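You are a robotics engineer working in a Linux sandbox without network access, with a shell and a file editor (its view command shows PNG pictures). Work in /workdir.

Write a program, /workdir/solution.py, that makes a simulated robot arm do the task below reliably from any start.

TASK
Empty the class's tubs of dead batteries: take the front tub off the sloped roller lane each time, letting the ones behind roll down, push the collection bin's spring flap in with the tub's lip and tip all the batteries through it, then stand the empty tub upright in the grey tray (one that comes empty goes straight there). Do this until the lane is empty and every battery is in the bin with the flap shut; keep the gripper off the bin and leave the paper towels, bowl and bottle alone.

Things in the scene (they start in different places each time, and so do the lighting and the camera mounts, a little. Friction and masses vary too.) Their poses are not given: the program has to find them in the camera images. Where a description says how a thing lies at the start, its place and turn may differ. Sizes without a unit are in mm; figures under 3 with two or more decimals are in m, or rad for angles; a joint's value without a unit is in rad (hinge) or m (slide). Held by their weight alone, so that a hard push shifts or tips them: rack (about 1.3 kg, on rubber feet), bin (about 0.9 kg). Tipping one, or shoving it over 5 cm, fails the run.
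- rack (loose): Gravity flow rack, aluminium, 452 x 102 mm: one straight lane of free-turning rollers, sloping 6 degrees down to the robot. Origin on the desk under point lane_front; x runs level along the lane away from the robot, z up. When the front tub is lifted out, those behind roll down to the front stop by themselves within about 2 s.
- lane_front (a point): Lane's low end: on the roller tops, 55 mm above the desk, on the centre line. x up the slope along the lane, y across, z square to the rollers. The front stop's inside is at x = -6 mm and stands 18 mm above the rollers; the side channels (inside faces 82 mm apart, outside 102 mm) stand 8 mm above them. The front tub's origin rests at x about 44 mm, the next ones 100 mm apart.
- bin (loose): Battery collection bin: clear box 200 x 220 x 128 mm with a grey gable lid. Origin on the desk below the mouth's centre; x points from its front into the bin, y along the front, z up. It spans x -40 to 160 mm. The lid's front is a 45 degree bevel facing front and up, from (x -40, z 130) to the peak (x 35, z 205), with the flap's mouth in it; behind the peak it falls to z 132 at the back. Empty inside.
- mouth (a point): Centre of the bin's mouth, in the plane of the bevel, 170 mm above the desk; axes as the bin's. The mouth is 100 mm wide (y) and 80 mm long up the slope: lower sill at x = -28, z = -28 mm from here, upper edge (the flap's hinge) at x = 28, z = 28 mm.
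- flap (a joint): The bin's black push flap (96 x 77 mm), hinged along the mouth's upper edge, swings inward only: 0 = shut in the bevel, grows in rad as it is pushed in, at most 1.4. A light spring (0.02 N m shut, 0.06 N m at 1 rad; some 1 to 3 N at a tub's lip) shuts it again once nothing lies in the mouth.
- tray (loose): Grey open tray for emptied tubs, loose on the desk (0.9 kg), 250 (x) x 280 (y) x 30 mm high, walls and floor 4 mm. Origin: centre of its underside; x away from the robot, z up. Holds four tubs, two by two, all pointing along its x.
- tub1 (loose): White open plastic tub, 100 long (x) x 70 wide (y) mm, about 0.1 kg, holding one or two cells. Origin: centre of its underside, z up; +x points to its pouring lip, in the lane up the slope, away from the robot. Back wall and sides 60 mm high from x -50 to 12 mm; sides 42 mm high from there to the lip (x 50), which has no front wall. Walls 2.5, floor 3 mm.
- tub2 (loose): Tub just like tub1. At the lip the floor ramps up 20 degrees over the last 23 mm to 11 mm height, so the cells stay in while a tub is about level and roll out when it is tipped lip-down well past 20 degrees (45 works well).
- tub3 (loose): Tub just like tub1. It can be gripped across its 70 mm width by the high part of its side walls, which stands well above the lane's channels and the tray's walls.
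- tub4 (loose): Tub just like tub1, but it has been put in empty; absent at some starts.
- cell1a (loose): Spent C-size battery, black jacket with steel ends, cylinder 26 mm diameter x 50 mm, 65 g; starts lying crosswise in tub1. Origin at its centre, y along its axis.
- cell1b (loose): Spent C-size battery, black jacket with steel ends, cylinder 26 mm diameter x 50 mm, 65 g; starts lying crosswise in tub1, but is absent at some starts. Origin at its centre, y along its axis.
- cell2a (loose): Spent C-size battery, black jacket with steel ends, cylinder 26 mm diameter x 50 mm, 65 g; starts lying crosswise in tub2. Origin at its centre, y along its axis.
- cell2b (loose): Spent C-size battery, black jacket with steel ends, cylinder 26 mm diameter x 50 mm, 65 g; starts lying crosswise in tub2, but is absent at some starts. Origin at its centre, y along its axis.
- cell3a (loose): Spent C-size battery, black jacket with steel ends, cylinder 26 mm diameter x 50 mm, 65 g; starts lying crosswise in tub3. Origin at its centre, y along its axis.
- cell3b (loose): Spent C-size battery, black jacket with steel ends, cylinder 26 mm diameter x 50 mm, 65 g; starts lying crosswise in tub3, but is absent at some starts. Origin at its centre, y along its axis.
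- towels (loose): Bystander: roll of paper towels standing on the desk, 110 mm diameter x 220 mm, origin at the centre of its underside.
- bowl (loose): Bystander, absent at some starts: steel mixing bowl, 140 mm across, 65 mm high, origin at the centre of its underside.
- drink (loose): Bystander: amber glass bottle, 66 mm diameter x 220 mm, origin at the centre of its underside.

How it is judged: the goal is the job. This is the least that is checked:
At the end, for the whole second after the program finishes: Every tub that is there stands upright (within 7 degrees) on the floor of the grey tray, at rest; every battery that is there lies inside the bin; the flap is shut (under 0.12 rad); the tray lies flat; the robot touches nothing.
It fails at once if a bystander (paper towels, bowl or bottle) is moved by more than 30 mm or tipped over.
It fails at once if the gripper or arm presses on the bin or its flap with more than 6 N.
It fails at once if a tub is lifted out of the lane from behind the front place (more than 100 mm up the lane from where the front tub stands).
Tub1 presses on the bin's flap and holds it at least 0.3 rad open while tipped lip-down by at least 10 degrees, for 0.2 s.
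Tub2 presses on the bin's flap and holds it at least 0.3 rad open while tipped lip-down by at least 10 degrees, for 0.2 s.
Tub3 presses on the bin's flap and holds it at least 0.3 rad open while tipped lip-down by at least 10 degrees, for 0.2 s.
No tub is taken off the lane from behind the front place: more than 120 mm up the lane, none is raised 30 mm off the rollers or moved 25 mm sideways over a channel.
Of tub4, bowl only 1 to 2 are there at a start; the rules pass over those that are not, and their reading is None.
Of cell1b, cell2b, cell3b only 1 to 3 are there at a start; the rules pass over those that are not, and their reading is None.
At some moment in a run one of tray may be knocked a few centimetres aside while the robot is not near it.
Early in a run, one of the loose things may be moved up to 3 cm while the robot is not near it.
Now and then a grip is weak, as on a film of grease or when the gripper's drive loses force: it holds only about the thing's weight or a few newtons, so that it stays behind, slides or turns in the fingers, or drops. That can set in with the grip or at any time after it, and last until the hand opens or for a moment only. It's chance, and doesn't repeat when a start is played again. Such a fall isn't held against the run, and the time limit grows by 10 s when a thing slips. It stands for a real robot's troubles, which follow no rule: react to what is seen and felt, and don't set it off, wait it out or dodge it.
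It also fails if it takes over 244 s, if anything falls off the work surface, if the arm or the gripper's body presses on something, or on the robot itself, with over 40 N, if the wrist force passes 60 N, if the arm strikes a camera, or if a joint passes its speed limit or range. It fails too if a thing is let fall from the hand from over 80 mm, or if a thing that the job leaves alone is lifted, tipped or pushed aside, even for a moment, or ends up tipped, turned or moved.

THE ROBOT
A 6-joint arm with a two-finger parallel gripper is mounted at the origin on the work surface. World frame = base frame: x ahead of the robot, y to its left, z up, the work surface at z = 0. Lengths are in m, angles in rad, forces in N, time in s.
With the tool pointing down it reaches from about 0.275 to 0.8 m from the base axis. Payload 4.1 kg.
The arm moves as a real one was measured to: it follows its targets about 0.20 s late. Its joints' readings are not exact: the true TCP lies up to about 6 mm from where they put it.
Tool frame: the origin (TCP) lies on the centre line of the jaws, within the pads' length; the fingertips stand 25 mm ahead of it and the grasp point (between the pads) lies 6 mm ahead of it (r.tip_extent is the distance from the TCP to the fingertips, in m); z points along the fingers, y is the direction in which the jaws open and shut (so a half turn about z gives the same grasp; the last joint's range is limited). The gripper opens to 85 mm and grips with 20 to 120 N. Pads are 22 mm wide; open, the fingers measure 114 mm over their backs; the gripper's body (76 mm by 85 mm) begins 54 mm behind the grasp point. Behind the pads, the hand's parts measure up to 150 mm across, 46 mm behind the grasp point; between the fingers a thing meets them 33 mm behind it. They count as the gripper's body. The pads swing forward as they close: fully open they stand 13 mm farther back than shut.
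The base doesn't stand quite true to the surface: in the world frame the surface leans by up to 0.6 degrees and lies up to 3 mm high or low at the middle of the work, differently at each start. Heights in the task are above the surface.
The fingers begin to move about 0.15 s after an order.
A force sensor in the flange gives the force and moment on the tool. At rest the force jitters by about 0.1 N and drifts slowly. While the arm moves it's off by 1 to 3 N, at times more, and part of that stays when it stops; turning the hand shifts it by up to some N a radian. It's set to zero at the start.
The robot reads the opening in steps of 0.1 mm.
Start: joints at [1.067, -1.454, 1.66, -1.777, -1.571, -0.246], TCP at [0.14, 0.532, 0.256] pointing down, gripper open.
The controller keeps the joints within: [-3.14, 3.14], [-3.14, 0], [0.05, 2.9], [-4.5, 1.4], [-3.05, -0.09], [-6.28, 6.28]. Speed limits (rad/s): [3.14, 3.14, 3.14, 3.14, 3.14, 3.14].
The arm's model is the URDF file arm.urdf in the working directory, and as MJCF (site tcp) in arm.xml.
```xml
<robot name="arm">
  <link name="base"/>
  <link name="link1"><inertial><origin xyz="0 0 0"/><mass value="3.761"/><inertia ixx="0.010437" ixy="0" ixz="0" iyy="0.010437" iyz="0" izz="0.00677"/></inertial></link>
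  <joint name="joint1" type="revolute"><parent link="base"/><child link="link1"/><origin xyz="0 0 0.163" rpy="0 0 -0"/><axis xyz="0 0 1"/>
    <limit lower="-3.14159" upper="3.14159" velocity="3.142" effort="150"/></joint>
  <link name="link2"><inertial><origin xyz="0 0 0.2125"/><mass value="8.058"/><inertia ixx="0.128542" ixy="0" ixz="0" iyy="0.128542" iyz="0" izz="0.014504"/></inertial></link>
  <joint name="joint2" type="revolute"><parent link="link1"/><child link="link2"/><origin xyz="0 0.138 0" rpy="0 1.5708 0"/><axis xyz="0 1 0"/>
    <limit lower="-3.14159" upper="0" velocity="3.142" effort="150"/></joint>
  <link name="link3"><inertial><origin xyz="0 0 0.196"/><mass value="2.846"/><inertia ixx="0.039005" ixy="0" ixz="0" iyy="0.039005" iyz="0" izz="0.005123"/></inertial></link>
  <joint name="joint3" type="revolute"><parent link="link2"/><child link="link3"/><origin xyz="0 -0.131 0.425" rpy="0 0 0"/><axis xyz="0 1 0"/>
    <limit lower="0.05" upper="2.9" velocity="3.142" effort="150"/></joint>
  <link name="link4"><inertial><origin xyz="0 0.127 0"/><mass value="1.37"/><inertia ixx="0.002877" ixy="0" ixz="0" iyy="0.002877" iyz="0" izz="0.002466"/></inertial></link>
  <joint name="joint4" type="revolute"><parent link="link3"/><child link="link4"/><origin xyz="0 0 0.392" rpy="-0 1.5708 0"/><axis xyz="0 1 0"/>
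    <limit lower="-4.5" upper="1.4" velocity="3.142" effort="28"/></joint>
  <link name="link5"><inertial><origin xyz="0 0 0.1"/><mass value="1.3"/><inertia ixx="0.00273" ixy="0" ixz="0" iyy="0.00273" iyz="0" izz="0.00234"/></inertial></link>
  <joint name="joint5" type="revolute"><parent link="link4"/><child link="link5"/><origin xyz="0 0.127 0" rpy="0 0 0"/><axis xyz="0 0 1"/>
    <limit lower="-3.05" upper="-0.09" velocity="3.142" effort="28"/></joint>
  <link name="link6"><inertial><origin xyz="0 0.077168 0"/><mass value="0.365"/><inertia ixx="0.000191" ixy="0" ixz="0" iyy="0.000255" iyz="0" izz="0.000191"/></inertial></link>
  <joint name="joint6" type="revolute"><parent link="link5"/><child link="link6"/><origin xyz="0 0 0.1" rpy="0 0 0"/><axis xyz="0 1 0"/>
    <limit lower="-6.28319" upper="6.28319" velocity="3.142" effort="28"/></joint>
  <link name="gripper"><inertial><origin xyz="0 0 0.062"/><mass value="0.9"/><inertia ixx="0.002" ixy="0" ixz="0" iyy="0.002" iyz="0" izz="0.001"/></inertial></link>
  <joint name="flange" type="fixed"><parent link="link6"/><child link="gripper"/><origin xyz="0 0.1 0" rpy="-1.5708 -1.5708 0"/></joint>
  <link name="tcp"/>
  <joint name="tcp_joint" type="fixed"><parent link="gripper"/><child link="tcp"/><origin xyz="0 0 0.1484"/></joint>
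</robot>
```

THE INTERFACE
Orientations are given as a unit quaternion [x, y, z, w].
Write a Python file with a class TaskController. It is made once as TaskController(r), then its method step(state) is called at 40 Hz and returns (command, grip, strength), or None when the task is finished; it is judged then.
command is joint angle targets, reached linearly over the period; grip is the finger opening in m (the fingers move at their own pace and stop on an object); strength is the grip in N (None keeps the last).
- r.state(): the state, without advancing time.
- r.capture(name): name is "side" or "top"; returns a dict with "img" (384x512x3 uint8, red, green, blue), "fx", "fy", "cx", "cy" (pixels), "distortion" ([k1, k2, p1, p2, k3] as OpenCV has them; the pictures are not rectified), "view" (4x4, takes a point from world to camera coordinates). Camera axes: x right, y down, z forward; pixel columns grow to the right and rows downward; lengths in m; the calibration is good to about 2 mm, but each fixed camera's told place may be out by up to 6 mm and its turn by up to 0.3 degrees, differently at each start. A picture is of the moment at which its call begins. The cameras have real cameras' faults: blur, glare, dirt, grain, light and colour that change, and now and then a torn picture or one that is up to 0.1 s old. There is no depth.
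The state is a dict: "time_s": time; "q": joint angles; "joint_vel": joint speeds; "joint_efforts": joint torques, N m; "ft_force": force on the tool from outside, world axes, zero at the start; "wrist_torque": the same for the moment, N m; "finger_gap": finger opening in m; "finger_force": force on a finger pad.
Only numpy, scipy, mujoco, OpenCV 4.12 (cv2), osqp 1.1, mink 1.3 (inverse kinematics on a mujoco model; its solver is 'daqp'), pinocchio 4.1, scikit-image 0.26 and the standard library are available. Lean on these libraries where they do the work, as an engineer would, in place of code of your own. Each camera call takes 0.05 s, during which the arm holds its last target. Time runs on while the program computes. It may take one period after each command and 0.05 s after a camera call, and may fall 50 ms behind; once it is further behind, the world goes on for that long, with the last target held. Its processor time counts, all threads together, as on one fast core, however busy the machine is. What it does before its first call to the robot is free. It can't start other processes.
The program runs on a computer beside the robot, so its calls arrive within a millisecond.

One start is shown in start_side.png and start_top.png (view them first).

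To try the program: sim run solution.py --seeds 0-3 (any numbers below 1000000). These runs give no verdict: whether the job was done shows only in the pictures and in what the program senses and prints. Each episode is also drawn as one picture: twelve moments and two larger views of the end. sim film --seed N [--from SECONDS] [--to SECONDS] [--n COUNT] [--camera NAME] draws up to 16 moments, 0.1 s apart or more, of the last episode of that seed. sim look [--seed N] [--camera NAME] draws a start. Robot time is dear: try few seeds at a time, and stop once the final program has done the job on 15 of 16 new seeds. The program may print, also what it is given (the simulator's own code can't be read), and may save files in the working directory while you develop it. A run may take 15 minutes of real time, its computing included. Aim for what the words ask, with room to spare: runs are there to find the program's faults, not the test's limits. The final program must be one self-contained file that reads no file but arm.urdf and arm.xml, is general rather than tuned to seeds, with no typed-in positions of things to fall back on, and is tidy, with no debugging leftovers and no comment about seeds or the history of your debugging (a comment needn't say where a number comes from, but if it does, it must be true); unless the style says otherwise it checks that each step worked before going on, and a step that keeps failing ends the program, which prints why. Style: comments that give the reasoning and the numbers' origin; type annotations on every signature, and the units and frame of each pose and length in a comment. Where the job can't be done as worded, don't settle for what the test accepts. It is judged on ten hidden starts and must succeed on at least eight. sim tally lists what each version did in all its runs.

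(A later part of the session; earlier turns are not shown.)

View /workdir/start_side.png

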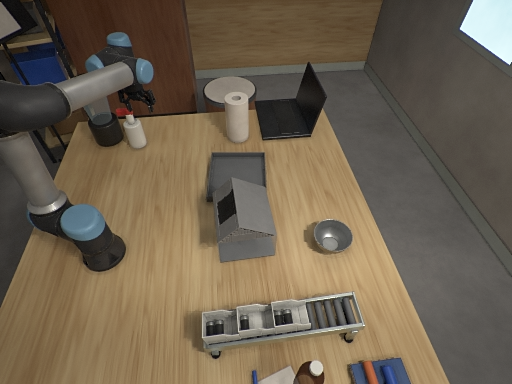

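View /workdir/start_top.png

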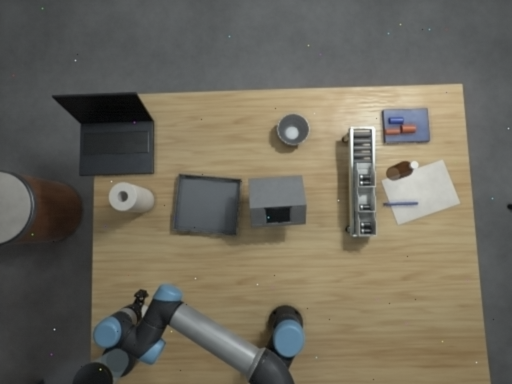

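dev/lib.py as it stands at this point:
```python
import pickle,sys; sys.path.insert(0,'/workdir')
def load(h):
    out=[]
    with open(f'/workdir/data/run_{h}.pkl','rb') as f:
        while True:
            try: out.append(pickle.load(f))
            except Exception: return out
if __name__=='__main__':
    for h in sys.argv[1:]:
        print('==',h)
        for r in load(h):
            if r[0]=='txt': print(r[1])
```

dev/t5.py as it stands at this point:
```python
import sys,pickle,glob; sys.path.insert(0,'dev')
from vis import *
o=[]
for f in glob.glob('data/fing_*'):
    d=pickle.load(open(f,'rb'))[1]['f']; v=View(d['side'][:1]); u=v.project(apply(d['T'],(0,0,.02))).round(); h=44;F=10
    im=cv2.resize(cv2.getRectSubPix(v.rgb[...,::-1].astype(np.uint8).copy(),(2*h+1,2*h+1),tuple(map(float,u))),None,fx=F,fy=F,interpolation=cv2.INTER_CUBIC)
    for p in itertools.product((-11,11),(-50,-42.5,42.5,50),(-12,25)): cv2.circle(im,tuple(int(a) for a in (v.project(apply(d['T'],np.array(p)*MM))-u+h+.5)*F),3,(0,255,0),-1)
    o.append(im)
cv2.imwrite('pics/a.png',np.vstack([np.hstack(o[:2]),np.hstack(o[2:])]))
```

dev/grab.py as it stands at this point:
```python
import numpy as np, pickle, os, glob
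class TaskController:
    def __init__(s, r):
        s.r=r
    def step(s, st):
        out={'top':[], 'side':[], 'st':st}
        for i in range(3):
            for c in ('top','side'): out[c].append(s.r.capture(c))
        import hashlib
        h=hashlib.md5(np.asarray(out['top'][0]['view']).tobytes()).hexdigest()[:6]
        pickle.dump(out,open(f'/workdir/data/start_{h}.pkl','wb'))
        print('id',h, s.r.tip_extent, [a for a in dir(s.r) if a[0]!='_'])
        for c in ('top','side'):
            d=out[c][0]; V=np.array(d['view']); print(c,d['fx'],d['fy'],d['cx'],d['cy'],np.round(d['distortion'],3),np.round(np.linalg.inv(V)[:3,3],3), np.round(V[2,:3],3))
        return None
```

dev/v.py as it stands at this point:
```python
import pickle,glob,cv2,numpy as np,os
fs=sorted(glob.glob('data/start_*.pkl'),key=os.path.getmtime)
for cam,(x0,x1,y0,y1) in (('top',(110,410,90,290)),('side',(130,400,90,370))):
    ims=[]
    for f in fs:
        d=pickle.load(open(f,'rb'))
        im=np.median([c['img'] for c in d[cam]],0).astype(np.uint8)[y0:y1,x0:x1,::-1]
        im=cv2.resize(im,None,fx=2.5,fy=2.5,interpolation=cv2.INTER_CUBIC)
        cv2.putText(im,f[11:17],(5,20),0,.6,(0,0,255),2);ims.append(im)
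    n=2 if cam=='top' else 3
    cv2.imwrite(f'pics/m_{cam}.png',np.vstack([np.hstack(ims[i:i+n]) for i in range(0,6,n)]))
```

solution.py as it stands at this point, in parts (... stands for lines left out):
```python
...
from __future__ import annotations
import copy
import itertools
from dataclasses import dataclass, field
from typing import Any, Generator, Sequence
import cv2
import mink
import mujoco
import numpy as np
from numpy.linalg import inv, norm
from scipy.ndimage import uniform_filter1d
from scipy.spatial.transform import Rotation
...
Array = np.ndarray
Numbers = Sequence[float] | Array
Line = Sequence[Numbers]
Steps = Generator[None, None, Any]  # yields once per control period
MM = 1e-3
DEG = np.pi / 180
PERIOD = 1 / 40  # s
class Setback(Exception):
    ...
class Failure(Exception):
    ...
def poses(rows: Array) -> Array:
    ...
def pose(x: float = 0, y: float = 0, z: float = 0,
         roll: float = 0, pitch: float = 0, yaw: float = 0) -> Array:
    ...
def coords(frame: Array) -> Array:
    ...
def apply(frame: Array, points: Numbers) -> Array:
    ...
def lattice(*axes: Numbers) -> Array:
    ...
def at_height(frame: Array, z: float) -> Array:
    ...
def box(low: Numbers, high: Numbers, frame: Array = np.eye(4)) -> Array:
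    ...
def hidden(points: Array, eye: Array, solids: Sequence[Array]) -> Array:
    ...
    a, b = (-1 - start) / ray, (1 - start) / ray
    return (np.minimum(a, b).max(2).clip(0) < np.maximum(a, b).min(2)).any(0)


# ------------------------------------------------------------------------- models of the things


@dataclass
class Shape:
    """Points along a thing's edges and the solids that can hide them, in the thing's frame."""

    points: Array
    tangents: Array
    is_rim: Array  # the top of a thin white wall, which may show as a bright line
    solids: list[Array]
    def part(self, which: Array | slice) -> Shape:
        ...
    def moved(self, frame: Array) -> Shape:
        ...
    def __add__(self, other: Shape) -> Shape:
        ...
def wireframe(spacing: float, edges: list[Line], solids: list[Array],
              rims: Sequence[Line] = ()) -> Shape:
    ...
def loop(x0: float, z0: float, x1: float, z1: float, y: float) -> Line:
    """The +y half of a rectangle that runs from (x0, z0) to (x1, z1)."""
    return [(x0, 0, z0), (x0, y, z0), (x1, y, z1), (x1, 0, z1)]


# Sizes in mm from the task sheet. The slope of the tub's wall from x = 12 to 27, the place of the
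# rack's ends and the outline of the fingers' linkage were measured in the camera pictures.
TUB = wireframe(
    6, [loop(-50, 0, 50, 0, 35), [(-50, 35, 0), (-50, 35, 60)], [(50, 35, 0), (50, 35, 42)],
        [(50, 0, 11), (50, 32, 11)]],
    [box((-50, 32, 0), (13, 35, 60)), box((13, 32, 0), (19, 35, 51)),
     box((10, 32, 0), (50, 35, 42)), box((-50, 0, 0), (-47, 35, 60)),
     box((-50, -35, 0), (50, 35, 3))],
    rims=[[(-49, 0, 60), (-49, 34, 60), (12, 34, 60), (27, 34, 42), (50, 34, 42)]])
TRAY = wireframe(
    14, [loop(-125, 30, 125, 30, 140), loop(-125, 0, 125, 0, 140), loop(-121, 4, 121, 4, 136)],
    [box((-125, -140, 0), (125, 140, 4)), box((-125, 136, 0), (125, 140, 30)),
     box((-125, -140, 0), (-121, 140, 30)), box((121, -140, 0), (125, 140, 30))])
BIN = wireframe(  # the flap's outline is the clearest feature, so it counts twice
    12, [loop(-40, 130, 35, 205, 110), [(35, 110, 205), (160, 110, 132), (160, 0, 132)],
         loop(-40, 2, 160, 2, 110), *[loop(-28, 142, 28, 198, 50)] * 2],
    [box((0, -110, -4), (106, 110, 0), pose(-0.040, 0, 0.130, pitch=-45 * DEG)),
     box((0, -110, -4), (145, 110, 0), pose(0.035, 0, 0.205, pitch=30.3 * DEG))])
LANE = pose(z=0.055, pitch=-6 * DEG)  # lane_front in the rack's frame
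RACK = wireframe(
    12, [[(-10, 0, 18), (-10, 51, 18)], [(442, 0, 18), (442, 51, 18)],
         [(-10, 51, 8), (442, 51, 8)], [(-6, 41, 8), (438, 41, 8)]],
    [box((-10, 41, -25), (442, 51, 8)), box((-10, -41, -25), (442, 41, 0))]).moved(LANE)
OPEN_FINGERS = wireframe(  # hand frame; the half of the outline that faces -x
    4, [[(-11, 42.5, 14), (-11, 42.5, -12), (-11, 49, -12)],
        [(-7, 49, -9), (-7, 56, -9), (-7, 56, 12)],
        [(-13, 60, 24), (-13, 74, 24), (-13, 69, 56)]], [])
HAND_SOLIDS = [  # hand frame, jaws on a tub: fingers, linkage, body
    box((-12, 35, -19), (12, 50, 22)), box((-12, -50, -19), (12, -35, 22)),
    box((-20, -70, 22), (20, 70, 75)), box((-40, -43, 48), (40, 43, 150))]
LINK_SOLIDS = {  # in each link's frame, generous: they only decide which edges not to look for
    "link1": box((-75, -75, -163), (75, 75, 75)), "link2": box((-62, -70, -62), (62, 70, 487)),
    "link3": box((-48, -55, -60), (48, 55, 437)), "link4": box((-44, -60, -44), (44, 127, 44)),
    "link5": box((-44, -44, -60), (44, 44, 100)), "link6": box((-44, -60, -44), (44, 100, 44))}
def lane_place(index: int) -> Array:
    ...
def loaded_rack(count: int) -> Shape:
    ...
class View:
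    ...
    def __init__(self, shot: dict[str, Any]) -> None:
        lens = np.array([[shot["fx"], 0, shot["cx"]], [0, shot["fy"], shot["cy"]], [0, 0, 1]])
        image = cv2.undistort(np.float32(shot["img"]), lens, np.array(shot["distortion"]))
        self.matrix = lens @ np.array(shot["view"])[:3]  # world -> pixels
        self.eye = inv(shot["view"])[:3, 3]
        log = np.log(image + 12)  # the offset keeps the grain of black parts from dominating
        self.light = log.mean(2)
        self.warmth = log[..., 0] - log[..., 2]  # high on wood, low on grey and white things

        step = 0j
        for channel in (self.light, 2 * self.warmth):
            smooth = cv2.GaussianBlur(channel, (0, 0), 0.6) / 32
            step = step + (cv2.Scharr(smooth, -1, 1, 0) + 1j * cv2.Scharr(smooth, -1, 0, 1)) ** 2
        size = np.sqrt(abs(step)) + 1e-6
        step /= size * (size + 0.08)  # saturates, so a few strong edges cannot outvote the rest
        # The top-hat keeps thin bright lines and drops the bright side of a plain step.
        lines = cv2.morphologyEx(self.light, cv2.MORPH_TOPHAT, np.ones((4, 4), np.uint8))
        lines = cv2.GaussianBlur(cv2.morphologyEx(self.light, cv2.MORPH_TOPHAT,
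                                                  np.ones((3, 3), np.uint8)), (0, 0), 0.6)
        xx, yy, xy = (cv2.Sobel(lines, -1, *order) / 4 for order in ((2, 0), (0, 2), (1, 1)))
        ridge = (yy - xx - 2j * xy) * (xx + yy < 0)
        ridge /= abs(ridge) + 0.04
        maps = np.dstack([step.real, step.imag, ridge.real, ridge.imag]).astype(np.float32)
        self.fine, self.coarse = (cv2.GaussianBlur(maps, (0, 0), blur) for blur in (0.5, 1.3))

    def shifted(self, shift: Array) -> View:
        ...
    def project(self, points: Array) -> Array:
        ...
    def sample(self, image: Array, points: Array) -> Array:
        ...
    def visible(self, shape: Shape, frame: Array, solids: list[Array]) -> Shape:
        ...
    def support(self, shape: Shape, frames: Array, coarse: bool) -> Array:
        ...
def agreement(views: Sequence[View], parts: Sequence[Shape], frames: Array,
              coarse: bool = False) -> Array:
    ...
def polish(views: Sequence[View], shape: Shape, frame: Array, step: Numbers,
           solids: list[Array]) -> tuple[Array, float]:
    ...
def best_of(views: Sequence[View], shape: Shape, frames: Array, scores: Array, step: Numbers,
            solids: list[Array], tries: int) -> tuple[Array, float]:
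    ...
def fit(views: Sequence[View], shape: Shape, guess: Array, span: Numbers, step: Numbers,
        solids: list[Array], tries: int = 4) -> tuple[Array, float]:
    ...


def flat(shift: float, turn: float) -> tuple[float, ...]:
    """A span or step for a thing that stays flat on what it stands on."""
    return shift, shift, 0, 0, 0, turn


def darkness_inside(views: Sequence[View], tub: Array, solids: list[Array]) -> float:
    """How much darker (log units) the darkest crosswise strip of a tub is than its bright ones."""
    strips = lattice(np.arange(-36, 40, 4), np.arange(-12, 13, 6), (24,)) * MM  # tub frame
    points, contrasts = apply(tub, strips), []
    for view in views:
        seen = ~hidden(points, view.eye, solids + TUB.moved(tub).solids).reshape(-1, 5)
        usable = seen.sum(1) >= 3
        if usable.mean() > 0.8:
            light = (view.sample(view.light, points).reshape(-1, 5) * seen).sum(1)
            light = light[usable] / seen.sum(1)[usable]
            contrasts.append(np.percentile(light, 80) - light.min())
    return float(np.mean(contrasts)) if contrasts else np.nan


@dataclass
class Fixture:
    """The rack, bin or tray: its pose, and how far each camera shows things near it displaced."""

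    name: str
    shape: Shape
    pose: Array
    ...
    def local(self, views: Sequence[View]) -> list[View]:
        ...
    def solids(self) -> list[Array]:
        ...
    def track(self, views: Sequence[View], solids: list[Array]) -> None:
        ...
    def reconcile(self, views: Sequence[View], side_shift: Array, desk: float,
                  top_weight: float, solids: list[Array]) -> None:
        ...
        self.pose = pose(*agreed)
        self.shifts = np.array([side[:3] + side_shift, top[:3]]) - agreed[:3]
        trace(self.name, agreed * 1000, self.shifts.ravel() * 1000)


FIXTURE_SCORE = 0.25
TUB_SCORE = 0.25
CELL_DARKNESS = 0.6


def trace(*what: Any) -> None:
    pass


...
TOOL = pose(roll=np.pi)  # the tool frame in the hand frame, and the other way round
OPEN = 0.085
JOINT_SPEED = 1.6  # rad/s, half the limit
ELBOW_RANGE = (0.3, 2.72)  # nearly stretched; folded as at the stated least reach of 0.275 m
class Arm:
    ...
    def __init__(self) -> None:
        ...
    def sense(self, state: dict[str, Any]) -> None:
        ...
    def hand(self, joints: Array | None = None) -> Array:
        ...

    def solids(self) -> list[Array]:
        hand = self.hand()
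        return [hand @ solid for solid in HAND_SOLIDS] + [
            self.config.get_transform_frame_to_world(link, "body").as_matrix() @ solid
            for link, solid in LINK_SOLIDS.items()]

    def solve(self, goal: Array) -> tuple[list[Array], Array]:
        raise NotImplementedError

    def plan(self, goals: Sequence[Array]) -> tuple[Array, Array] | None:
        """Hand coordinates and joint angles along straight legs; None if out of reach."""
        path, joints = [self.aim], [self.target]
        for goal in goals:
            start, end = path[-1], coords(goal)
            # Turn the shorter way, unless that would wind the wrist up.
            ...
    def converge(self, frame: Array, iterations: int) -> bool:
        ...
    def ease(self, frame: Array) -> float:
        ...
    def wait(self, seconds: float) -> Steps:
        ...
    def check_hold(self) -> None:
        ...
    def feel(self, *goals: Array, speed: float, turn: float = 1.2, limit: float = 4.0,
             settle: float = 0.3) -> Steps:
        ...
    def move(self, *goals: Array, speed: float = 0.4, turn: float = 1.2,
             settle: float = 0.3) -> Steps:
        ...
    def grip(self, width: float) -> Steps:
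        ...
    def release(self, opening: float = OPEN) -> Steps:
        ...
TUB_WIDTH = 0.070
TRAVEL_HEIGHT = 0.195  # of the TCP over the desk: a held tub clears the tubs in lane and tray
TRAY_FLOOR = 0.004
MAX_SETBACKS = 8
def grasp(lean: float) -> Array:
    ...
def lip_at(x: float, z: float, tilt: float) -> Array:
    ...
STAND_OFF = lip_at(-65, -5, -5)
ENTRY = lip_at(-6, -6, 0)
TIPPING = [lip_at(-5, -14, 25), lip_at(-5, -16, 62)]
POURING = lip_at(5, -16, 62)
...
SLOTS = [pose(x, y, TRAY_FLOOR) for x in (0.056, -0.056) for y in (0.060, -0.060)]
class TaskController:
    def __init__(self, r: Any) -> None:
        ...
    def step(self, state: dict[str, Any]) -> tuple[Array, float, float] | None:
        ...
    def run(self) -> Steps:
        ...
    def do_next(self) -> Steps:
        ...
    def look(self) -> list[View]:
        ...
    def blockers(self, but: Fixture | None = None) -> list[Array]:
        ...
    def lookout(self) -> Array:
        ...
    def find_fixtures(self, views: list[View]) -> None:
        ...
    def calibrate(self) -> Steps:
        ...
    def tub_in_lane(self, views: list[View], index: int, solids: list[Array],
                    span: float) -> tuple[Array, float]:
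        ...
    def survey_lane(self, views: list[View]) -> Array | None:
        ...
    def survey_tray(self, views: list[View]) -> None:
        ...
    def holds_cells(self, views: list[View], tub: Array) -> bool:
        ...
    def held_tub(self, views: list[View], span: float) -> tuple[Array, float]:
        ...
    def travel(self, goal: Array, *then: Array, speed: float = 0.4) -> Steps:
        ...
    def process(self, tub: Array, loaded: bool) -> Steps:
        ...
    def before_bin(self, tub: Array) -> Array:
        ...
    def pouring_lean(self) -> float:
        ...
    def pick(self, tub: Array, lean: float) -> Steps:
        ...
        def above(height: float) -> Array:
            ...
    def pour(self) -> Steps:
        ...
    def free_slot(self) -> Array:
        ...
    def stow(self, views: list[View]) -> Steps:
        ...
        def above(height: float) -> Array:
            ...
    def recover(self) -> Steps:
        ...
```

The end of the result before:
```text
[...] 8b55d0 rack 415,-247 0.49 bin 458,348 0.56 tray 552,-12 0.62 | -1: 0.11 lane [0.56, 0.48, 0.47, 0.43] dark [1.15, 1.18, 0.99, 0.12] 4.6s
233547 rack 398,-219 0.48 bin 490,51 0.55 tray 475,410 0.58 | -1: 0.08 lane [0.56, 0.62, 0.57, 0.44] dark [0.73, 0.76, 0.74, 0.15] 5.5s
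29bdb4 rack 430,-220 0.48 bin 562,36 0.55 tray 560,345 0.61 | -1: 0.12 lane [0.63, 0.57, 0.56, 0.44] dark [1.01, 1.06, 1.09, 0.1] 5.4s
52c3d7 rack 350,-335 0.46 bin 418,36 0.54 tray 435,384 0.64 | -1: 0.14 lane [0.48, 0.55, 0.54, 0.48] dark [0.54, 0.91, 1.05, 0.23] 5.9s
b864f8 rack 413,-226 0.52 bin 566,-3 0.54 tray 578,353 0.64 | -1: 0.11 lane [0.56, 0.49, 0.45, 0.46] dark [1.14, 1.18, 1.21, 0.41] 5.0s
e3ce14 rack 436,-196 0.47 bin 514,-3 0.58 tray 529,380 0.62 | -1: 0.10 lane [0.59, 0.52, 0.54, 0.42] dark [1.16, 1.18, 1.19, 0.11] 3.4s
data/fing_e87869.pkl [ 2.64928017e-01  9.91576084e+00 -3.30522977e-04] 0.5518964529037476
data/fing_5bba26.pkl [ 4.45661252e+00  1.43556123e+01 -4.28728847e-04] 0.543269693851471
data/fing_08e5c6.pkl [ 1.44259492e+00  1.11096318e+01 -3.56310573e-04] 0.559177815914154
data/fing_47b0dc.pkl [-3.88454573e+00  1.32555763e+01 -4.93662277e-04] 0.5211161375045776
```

```bash
cd /workdir; export OMP_NUM_THREADS=1 OPENBLAS_NUM_THREADS=1; cat >> dev/lib.py <<'E'
import cv2,numpy as np
def crop(shot,v,c,h=26,F=8,marks=(),label=''):
    K=np.array([[shot["fx"], 0, shot["cx"]], [0, shot["fy"], shot["cy"]], [0, 0, 1]])
    img=cv2.undistort(shot['img'],K,np.array(shot['distortion']))[...,::-1].copy(); u=v.project(np.array(c)).round()
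    im=cv2.resize(cv2.getRectSubPix(img,(2*h+1,2*h+1),tuple(map(float,u))),None,fx=F,fy=F,interpolation=cv2.INTER_CUBIC)
    if len(marks):
        for w in v.project(marks): cv2.circle(im,tuple(int(a) for a in (w-u+h+.5)*F),1 if F<8 else 2,(0,255,0),-1)
    cv2.putText(im,label,(5,20),0,.6,(0,0,255),2); return im
def sheet(ims,n,name='a'):
    ims=list(ims)
    while len(ims)%n: ims.append(ims[0]*0)
    cv2.imwrite(f'/workdir/pics/{name}.png',np.vstack([np.hstack(ims[i:i+n]) for i in range(0,len(ims),n)]))
E
cat > dev/t6.py <<'E'
import sys,glob; sys.path.insert(0,'dev')
from lib import *; from solution import *
ims=[]
for f in glob.glob('data/fing_*'):
    d=pickle.load(open(f,'rb'))[1]['f']; v=View(d['side'][0]); T,s=fit([v],OPEN_FINGERS,d['T'],flat(.021,0),flat(.003,0),[]); ims.append(crop(d['side'][0],v,T[:3,3],32,7,apply(T,OPEN_FINGERS.points)))
for h in '52c3d7 d721f6 7a01da b7c470 565652 233547'.split():
    d=pickle.load(open(f'data/start_{h}.pkl','rb')); V=[View(d[c][1]) for c in ('side','top')]; c=TaskController(None); c.find_fixtures(V)
    for v,n in zip(V,('side','top')): ims.append(crop(d[n][1],v,apply(c.rack.pose,(.2,0,.1)),*( (75,3) if n=='side' else (45,5)),label=h))
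sheet([cv2.resize(i,(455,455)) for i in ims],4)
E
python dev/t6.py
```

View /workdir/pics/a.png

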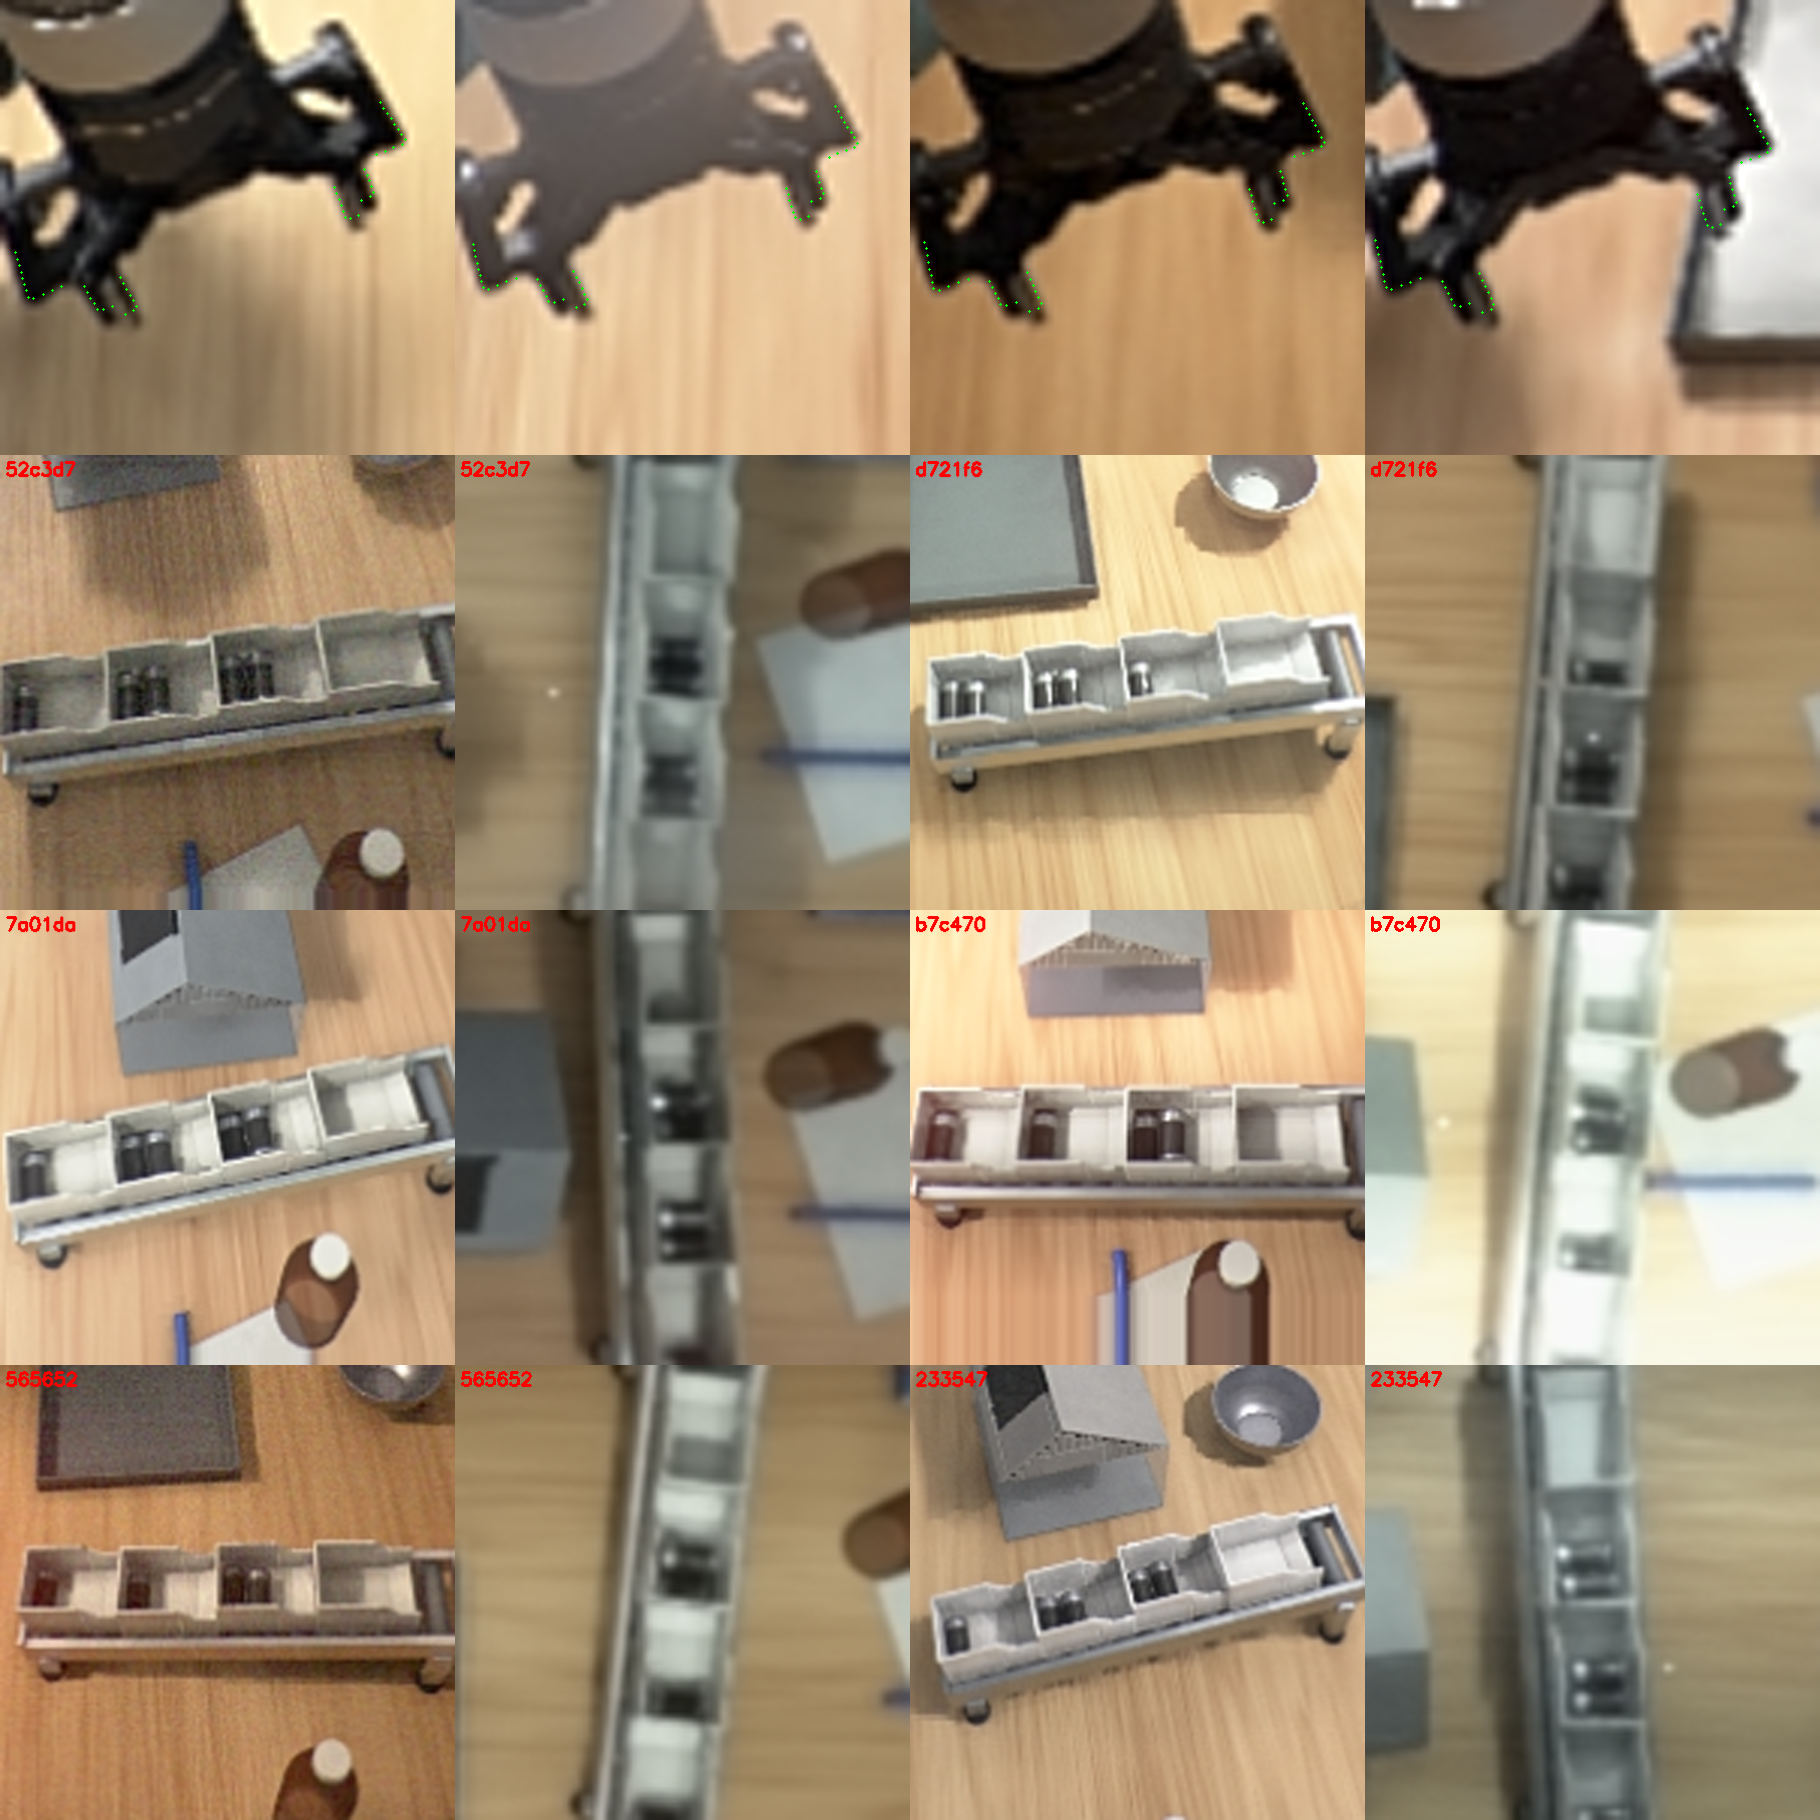

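```bash
cd /workdir; export OMP_NUM_THREADS=1 OPENBLAS_NUM_THREADS=1; python - <<'E'
s=open('solution.py').read()
s=s.replace("""[(-7, 49, -9), (-7, 56, -9), (-7, 56, 12)],
        [(-13, 60, 24), (-13, 74, 24), (-13, 69, 56)]]""","""[(-7, 49, -11), (-7, 57, -11), (-7, 57, 14)],
        [(-13, 60, 32), (-13, 74, 32), (-13, 69, 64)]]""")
s=s.replace("""        lines = cv2.morphologyEx(self.light, cv2.MORPH_TOPHAT, np.ones((4, 4), np.uint8))\n""","")
open('solution.py','w').write(s)
E
cat > dev/t7.py <<'E'
import sys,glob,os; sys.path.insert(0,'dev')
from lib import *; from solution import *
for f in glob.glob('data/fing_*'):
    d=pickle.load(open(f,'rb'))[1]['f']; T,s=fit([View(d['side'][0])],OPEN_FINGERS,d['T'],flat(.021,0),flat(.003,0),[]); print(f,((T-d['T'])[:3,3]*1000).round(1),s)
if not os.path.exists('data/lane.pkl'):
    out=[]
    for f in sorted(glob.glob('data/start_*.pkl')):
        d=pickle.load(open(f,'rb')); V=[View(d[c][1]) for c in ('side','top')]; c=TaskController(None); c.find_fixtures(V); c.rack.reconcile(V,np.zeros(3),0,0,[]); v=c.rack.local(V)
        out.append((f,c.rack.shifts,[c.tub_in_lane(v,i,[],.008) for i in range(4)]))
    pickle.dump(out,open('data/lane.pkl','wb'))
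R={}
for f,sh,F in pickle.load(open('data/lane.pkl','rb')):
    d=pickle.load(open(f,'rb'))
    for n,s in zip(('side','top'),sh):
        v=View(d[n][1]).shifted(s); l=cv2.GaussianBlur(v.light,(0,0),.7)
        for i,(T,sc) in enumerate(F):
            if sc<.25: continue
            p=apply(T,lattice(np.arange(-42,44,3),np.arange(-20,21,4),(20,))*MM); p=p[~hidden(p,v.eye,TUB.moved(T).solids)]
            a=v.sample(l,p); rim=np.median(v.sample(v.light,apply(T,TUB.points[TUB.is_rim])))
            fe={'p80-p3':np.percentile(a,80)-np.percentile(a,3),'rim-p3':rim-np.percentile(a,3),'p50-p3':np.percentile(a,50)-np.percentile(a,3)}
            for k in (7,9,11,13,15):
                b=v.sample(cv2.morphologyEx(l,cv2.MORPH_BLACKHAT,cv2.getStructuringElement(cv2.MORPH_ELLIPSE,(k,k))),p); fe['bh%d'%k]=np.percentile(b,95)
            for k,x in fe.items(): R.setdefault((n,k),[[],[]])[i==3].append(x)
for k,(a,b) in R.items(): print(k,'cells',np.sort(a)[:5].round(2),'empty',np.sort(b)[::-1][:5].round(2))
E
python dev/t7.py
```

```text
data/fing_e87869.pkl [ 1.8  5.  -0. ] 0.6313220262527466
data/fing_5bba26.pkl [ 5.7 11.6 -0. ] 0.6116556525230408
data/fing_08e5c6.pkl [ 2.3  8.1 -0. ] 0.6411415934562683
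data/fing_47b0dc.pkl [-1.4  9.2 -0. ] 0.5858429670333862
('side', 'p80-p3') cells [0.26 0.72 0.74 0.81 0.82] empty [0.74 0.73 0.7  0.64 0.51]
('side', 'rim-p3') cells [0.37 0.81 0.88 0.95 0.98] empty [0.62 0.62 0.58 0.55 0.53]
('side', 'p50-p3') cells [0.16 0.48 0.63 0.66 0.66] empty [0.67 0.63 0.52 0.45 0.36]
('side', 'bh7') cells [0.12 0.2  0.21 0.22 0.22] empty [0.29 0.18 0.18 0.16 0.14]
('side', 'bh9') cells [0.18 0.26 0.27 0.32 0.33] empty [0.41 0.27 0.25 0.25 0.19]
('side', 'bh11') cells [0.24 0.42 0.42 0.43 0.44] empty [0.5  0.44 0.32 0.27 0.23]
('side', 'bh13') cells [0.3  0.57 0.62 0.62 0.64] empty [0.56 0.47 0.37 0.34 0.28]
('side', 'bh15') cells [0.31 0.65 0.71 0.73 0.75] empty [0.58 0.52 0.48 0.36 0.34]
('top', 'p80-p3') cells [0.29 0.42 0.54 0.58 0.62] empty [0.73 0.55 0.54 0.53 0.53]
('top', 'rim-p3') cells [0.35 0.38 0.47 0.61 0.68] empty [0.46 0.37 0.35 0.35 0.32]
('top', 'p50-p3') cells [0.23 0.41 0.43 0.46 0.56] empty [0.56 0.46 0.45 0.44 0.42]
('top', 'bh7') cells [0.1  0.15 0.21 0.23 0.24] empty [0.28 0.21 0.18 0.18 0.18]
('top', 'bh9') cells [0.15 0.3  0.38 0.39 0.4 ] empty [0.4  0.36 0.24 0.24 0.23]
('top', 'bh11') cells [0.21 0.36 0.48 0.49 0.49] empty [0.5  0.49 0.31 0.3  0.27]
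('top', 'bh13') cells [0.26 0.38 0.53 0.54 0.59] empty [0.53 0.51 0.36 0.32 0.3 ]
('top', 'bh15') cells [0.27 0.39 0.55 0.56 0.69] empty [0.55 0.55 0.41 0.35 0.33]
```

```bash
cd /workdir; python - <<'E'
s=open('solution.py').read()
a=s.index("def darkness_inside"); b=s.index("@dataclass\nclass Fixture")
s=s[:a]+'''def darkness_inside(views: Sequence[View], tub: Array, solids: list[Array]) -> float:
    """How much darker than its rim the darkest patch inside a tub is, as a share of what only a
    cell gives: in the pictures, shadows stayed below 0.75 (side) and 0.6 (top) log units."""
    inside = apply(tub, lattice(np.arange(-42, 44, 3), np.arange(-20, 21, 4), (20,)) * MM)
    shares = [0.0]
    for view, shadow in zip(views, (0.75, 0.6)):
        rim = view.visible(TUB.part(TUB.is_rim), tub, solids)
        seen = inside[~hidden(inside, view.eye, solids + TUB.moved(tub).solids)]
        if len(seen) > 0.6 * len(inside) and len(rim.points):
            bright = np.median(view.sample(view.light, apply(tub, rim.points)))
            patches = view.sample(cv2.GaussianBlur(view.light, (0, 0), 0.7), seen)
            shares.append((bright - np.percentile(patches, 3)) / shadow)
    return float(max(shares))


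'''+s[b:]
s=s.replace("CELL_DARKNESS = 0.6","CELL_DARKNESS = 1.0")
s=s.replace("""    def solve(self, goal: Array) -> tuple[list[Array], Array]:
        raise NotImplementedError

""","")
open('solution.py','w').write(s)
E
cat > dev/extra.py <<'E'
    def pick(s, tub, lean):
        yield from super().pick(tub, lean)
        if not hasattr(s,'_p'):
            s._p=1; yield from s.arm.wait(.5)
            e = s.arm.hand() @ inv(s.hold); v = s.rack.local(s.look())
            for w in v:
                T, sc = fit([w], TUB, e, flat(.012, 0), flat(.003, 0), s.arm.solids()); trace('LIFTED', coords(inv(e) @ T) * 1000, sc)
E
cat > dev/go.sh <<'E'
#!/bin/bash
# usage: go.sh seeds [extra.py]
cd /workdir; cat solution.py dev/wrap.py $2 > dev/try.py; sim run dev/try.py --seeds $1 | tee /tmp/last.txt
E
chmod +x dev/go.sh; time dev/go.sh 0-3 dev/extra.py; python dev/lib.py $(grep -oP 'id \K\w+' /tmp/last.txt)
```

```text
seed 0: ran (10.88 s, 1.16 s of it while the program computed)
  peaks (forces smoothed over 0.04 s; joint_speed as a share of its limit): {'wrist_N': 26.03, 'joint_speed': 0.5}
  printed:
    id e9f982
    Stopped: the hand ran into something.
seed 1: ran (11.17 s, 1.52 s of it while the program computed)
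  peaks (forces smoothed over 0.04 s; joint_speed as a share of its limit): {'wrist_N': 22.88, 'joint_speed': 0.51}
  printed:
    id b2789f
    Stopped: the hand ran into something.
seed 2: ran (13.26 s, 2.56 s of it while the program computed)
  peaks (forces smoothed over 0.04 s; joint_speed as a share of its limit): {'wrist_N': 21.76, 'joint_speed': 0.51}
  printed:
    id 6d7baa
    Stopped: the hand ran into something.
seed 3: ran (12.4 s, 1.5 s of it while the program computed)
  peaks (forces smoothed over 0.04 s; joint_speed as a share of its limit): {'wrist_N': 26.69, 'joint_speed': 0.5}
  printed:
    id 2f0c71
    Stopped: the hand ran into something.
seed 0 drawn, picture: /workdir/pics/film_29_0.png
seed 1 drawn, picture: /workdir/pics/film_29_1.png
seed 2 drawn, picture: /workdir/pics/film_29_2.png
seed 3 drawn, picture: /workdir/pics/film_29_3.png
4 run
== e9f982
0.0 rack [316.2 -295.8 -120.4] 0.54
0.0 bin [453.4 394.1 109.9] 0.50
0.0 tray [413.1 95.4 -120.4] 0.64
0.0 lane -1.00 [25.4 4.0 0.0 54.0] 0.12
4.0 fingers [-0.7 6.2 4.4] 0.55
9.3 desk -0.04
== b2789f
0.0 rack [444.4 -211.8 107.9] 0.43
0.0 bin [560.3 388.0 21.0] 0.44
0.0 tray [599.5 34.2 6.4] 0.60
0.0 lane -1.00 [28.5 5.7 62.0] 0.07
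4.4 fingers [2.1 4.2 2.0] 0.60
9.5 desk 1.20
== 6d7baa
0.0 rack [396.0 -314.6 -93.9] 0.60
0.0 bin [508.5 411.7 -81.9] 0.56
0.0 tray [527.3 106.1 -81.3] 0.67
0.0 lane -1.00 [28.6 5.6 -0.0 -34.0] 0.14
5.4 fingers [7.2 8.4 3.2] 0.61
11.5 desk -4.54
== 2f0c71
0.0 rack [345.8 -320.7 16.1] 0.58
0.0 bin [439.0 281.6 -50.4] 0.63
0.0 tray [501.2 -89.2 6.4] 0.67
0.0 lane -1.00 [28.6 7.3 -0.0 -26.0] 0.12
4.4 fingers [3.9 5.7 2.7] 0.65
10.8 desk -7.50

real	1m5.974s
user	0m0.080s
sys	0m0.030s
```

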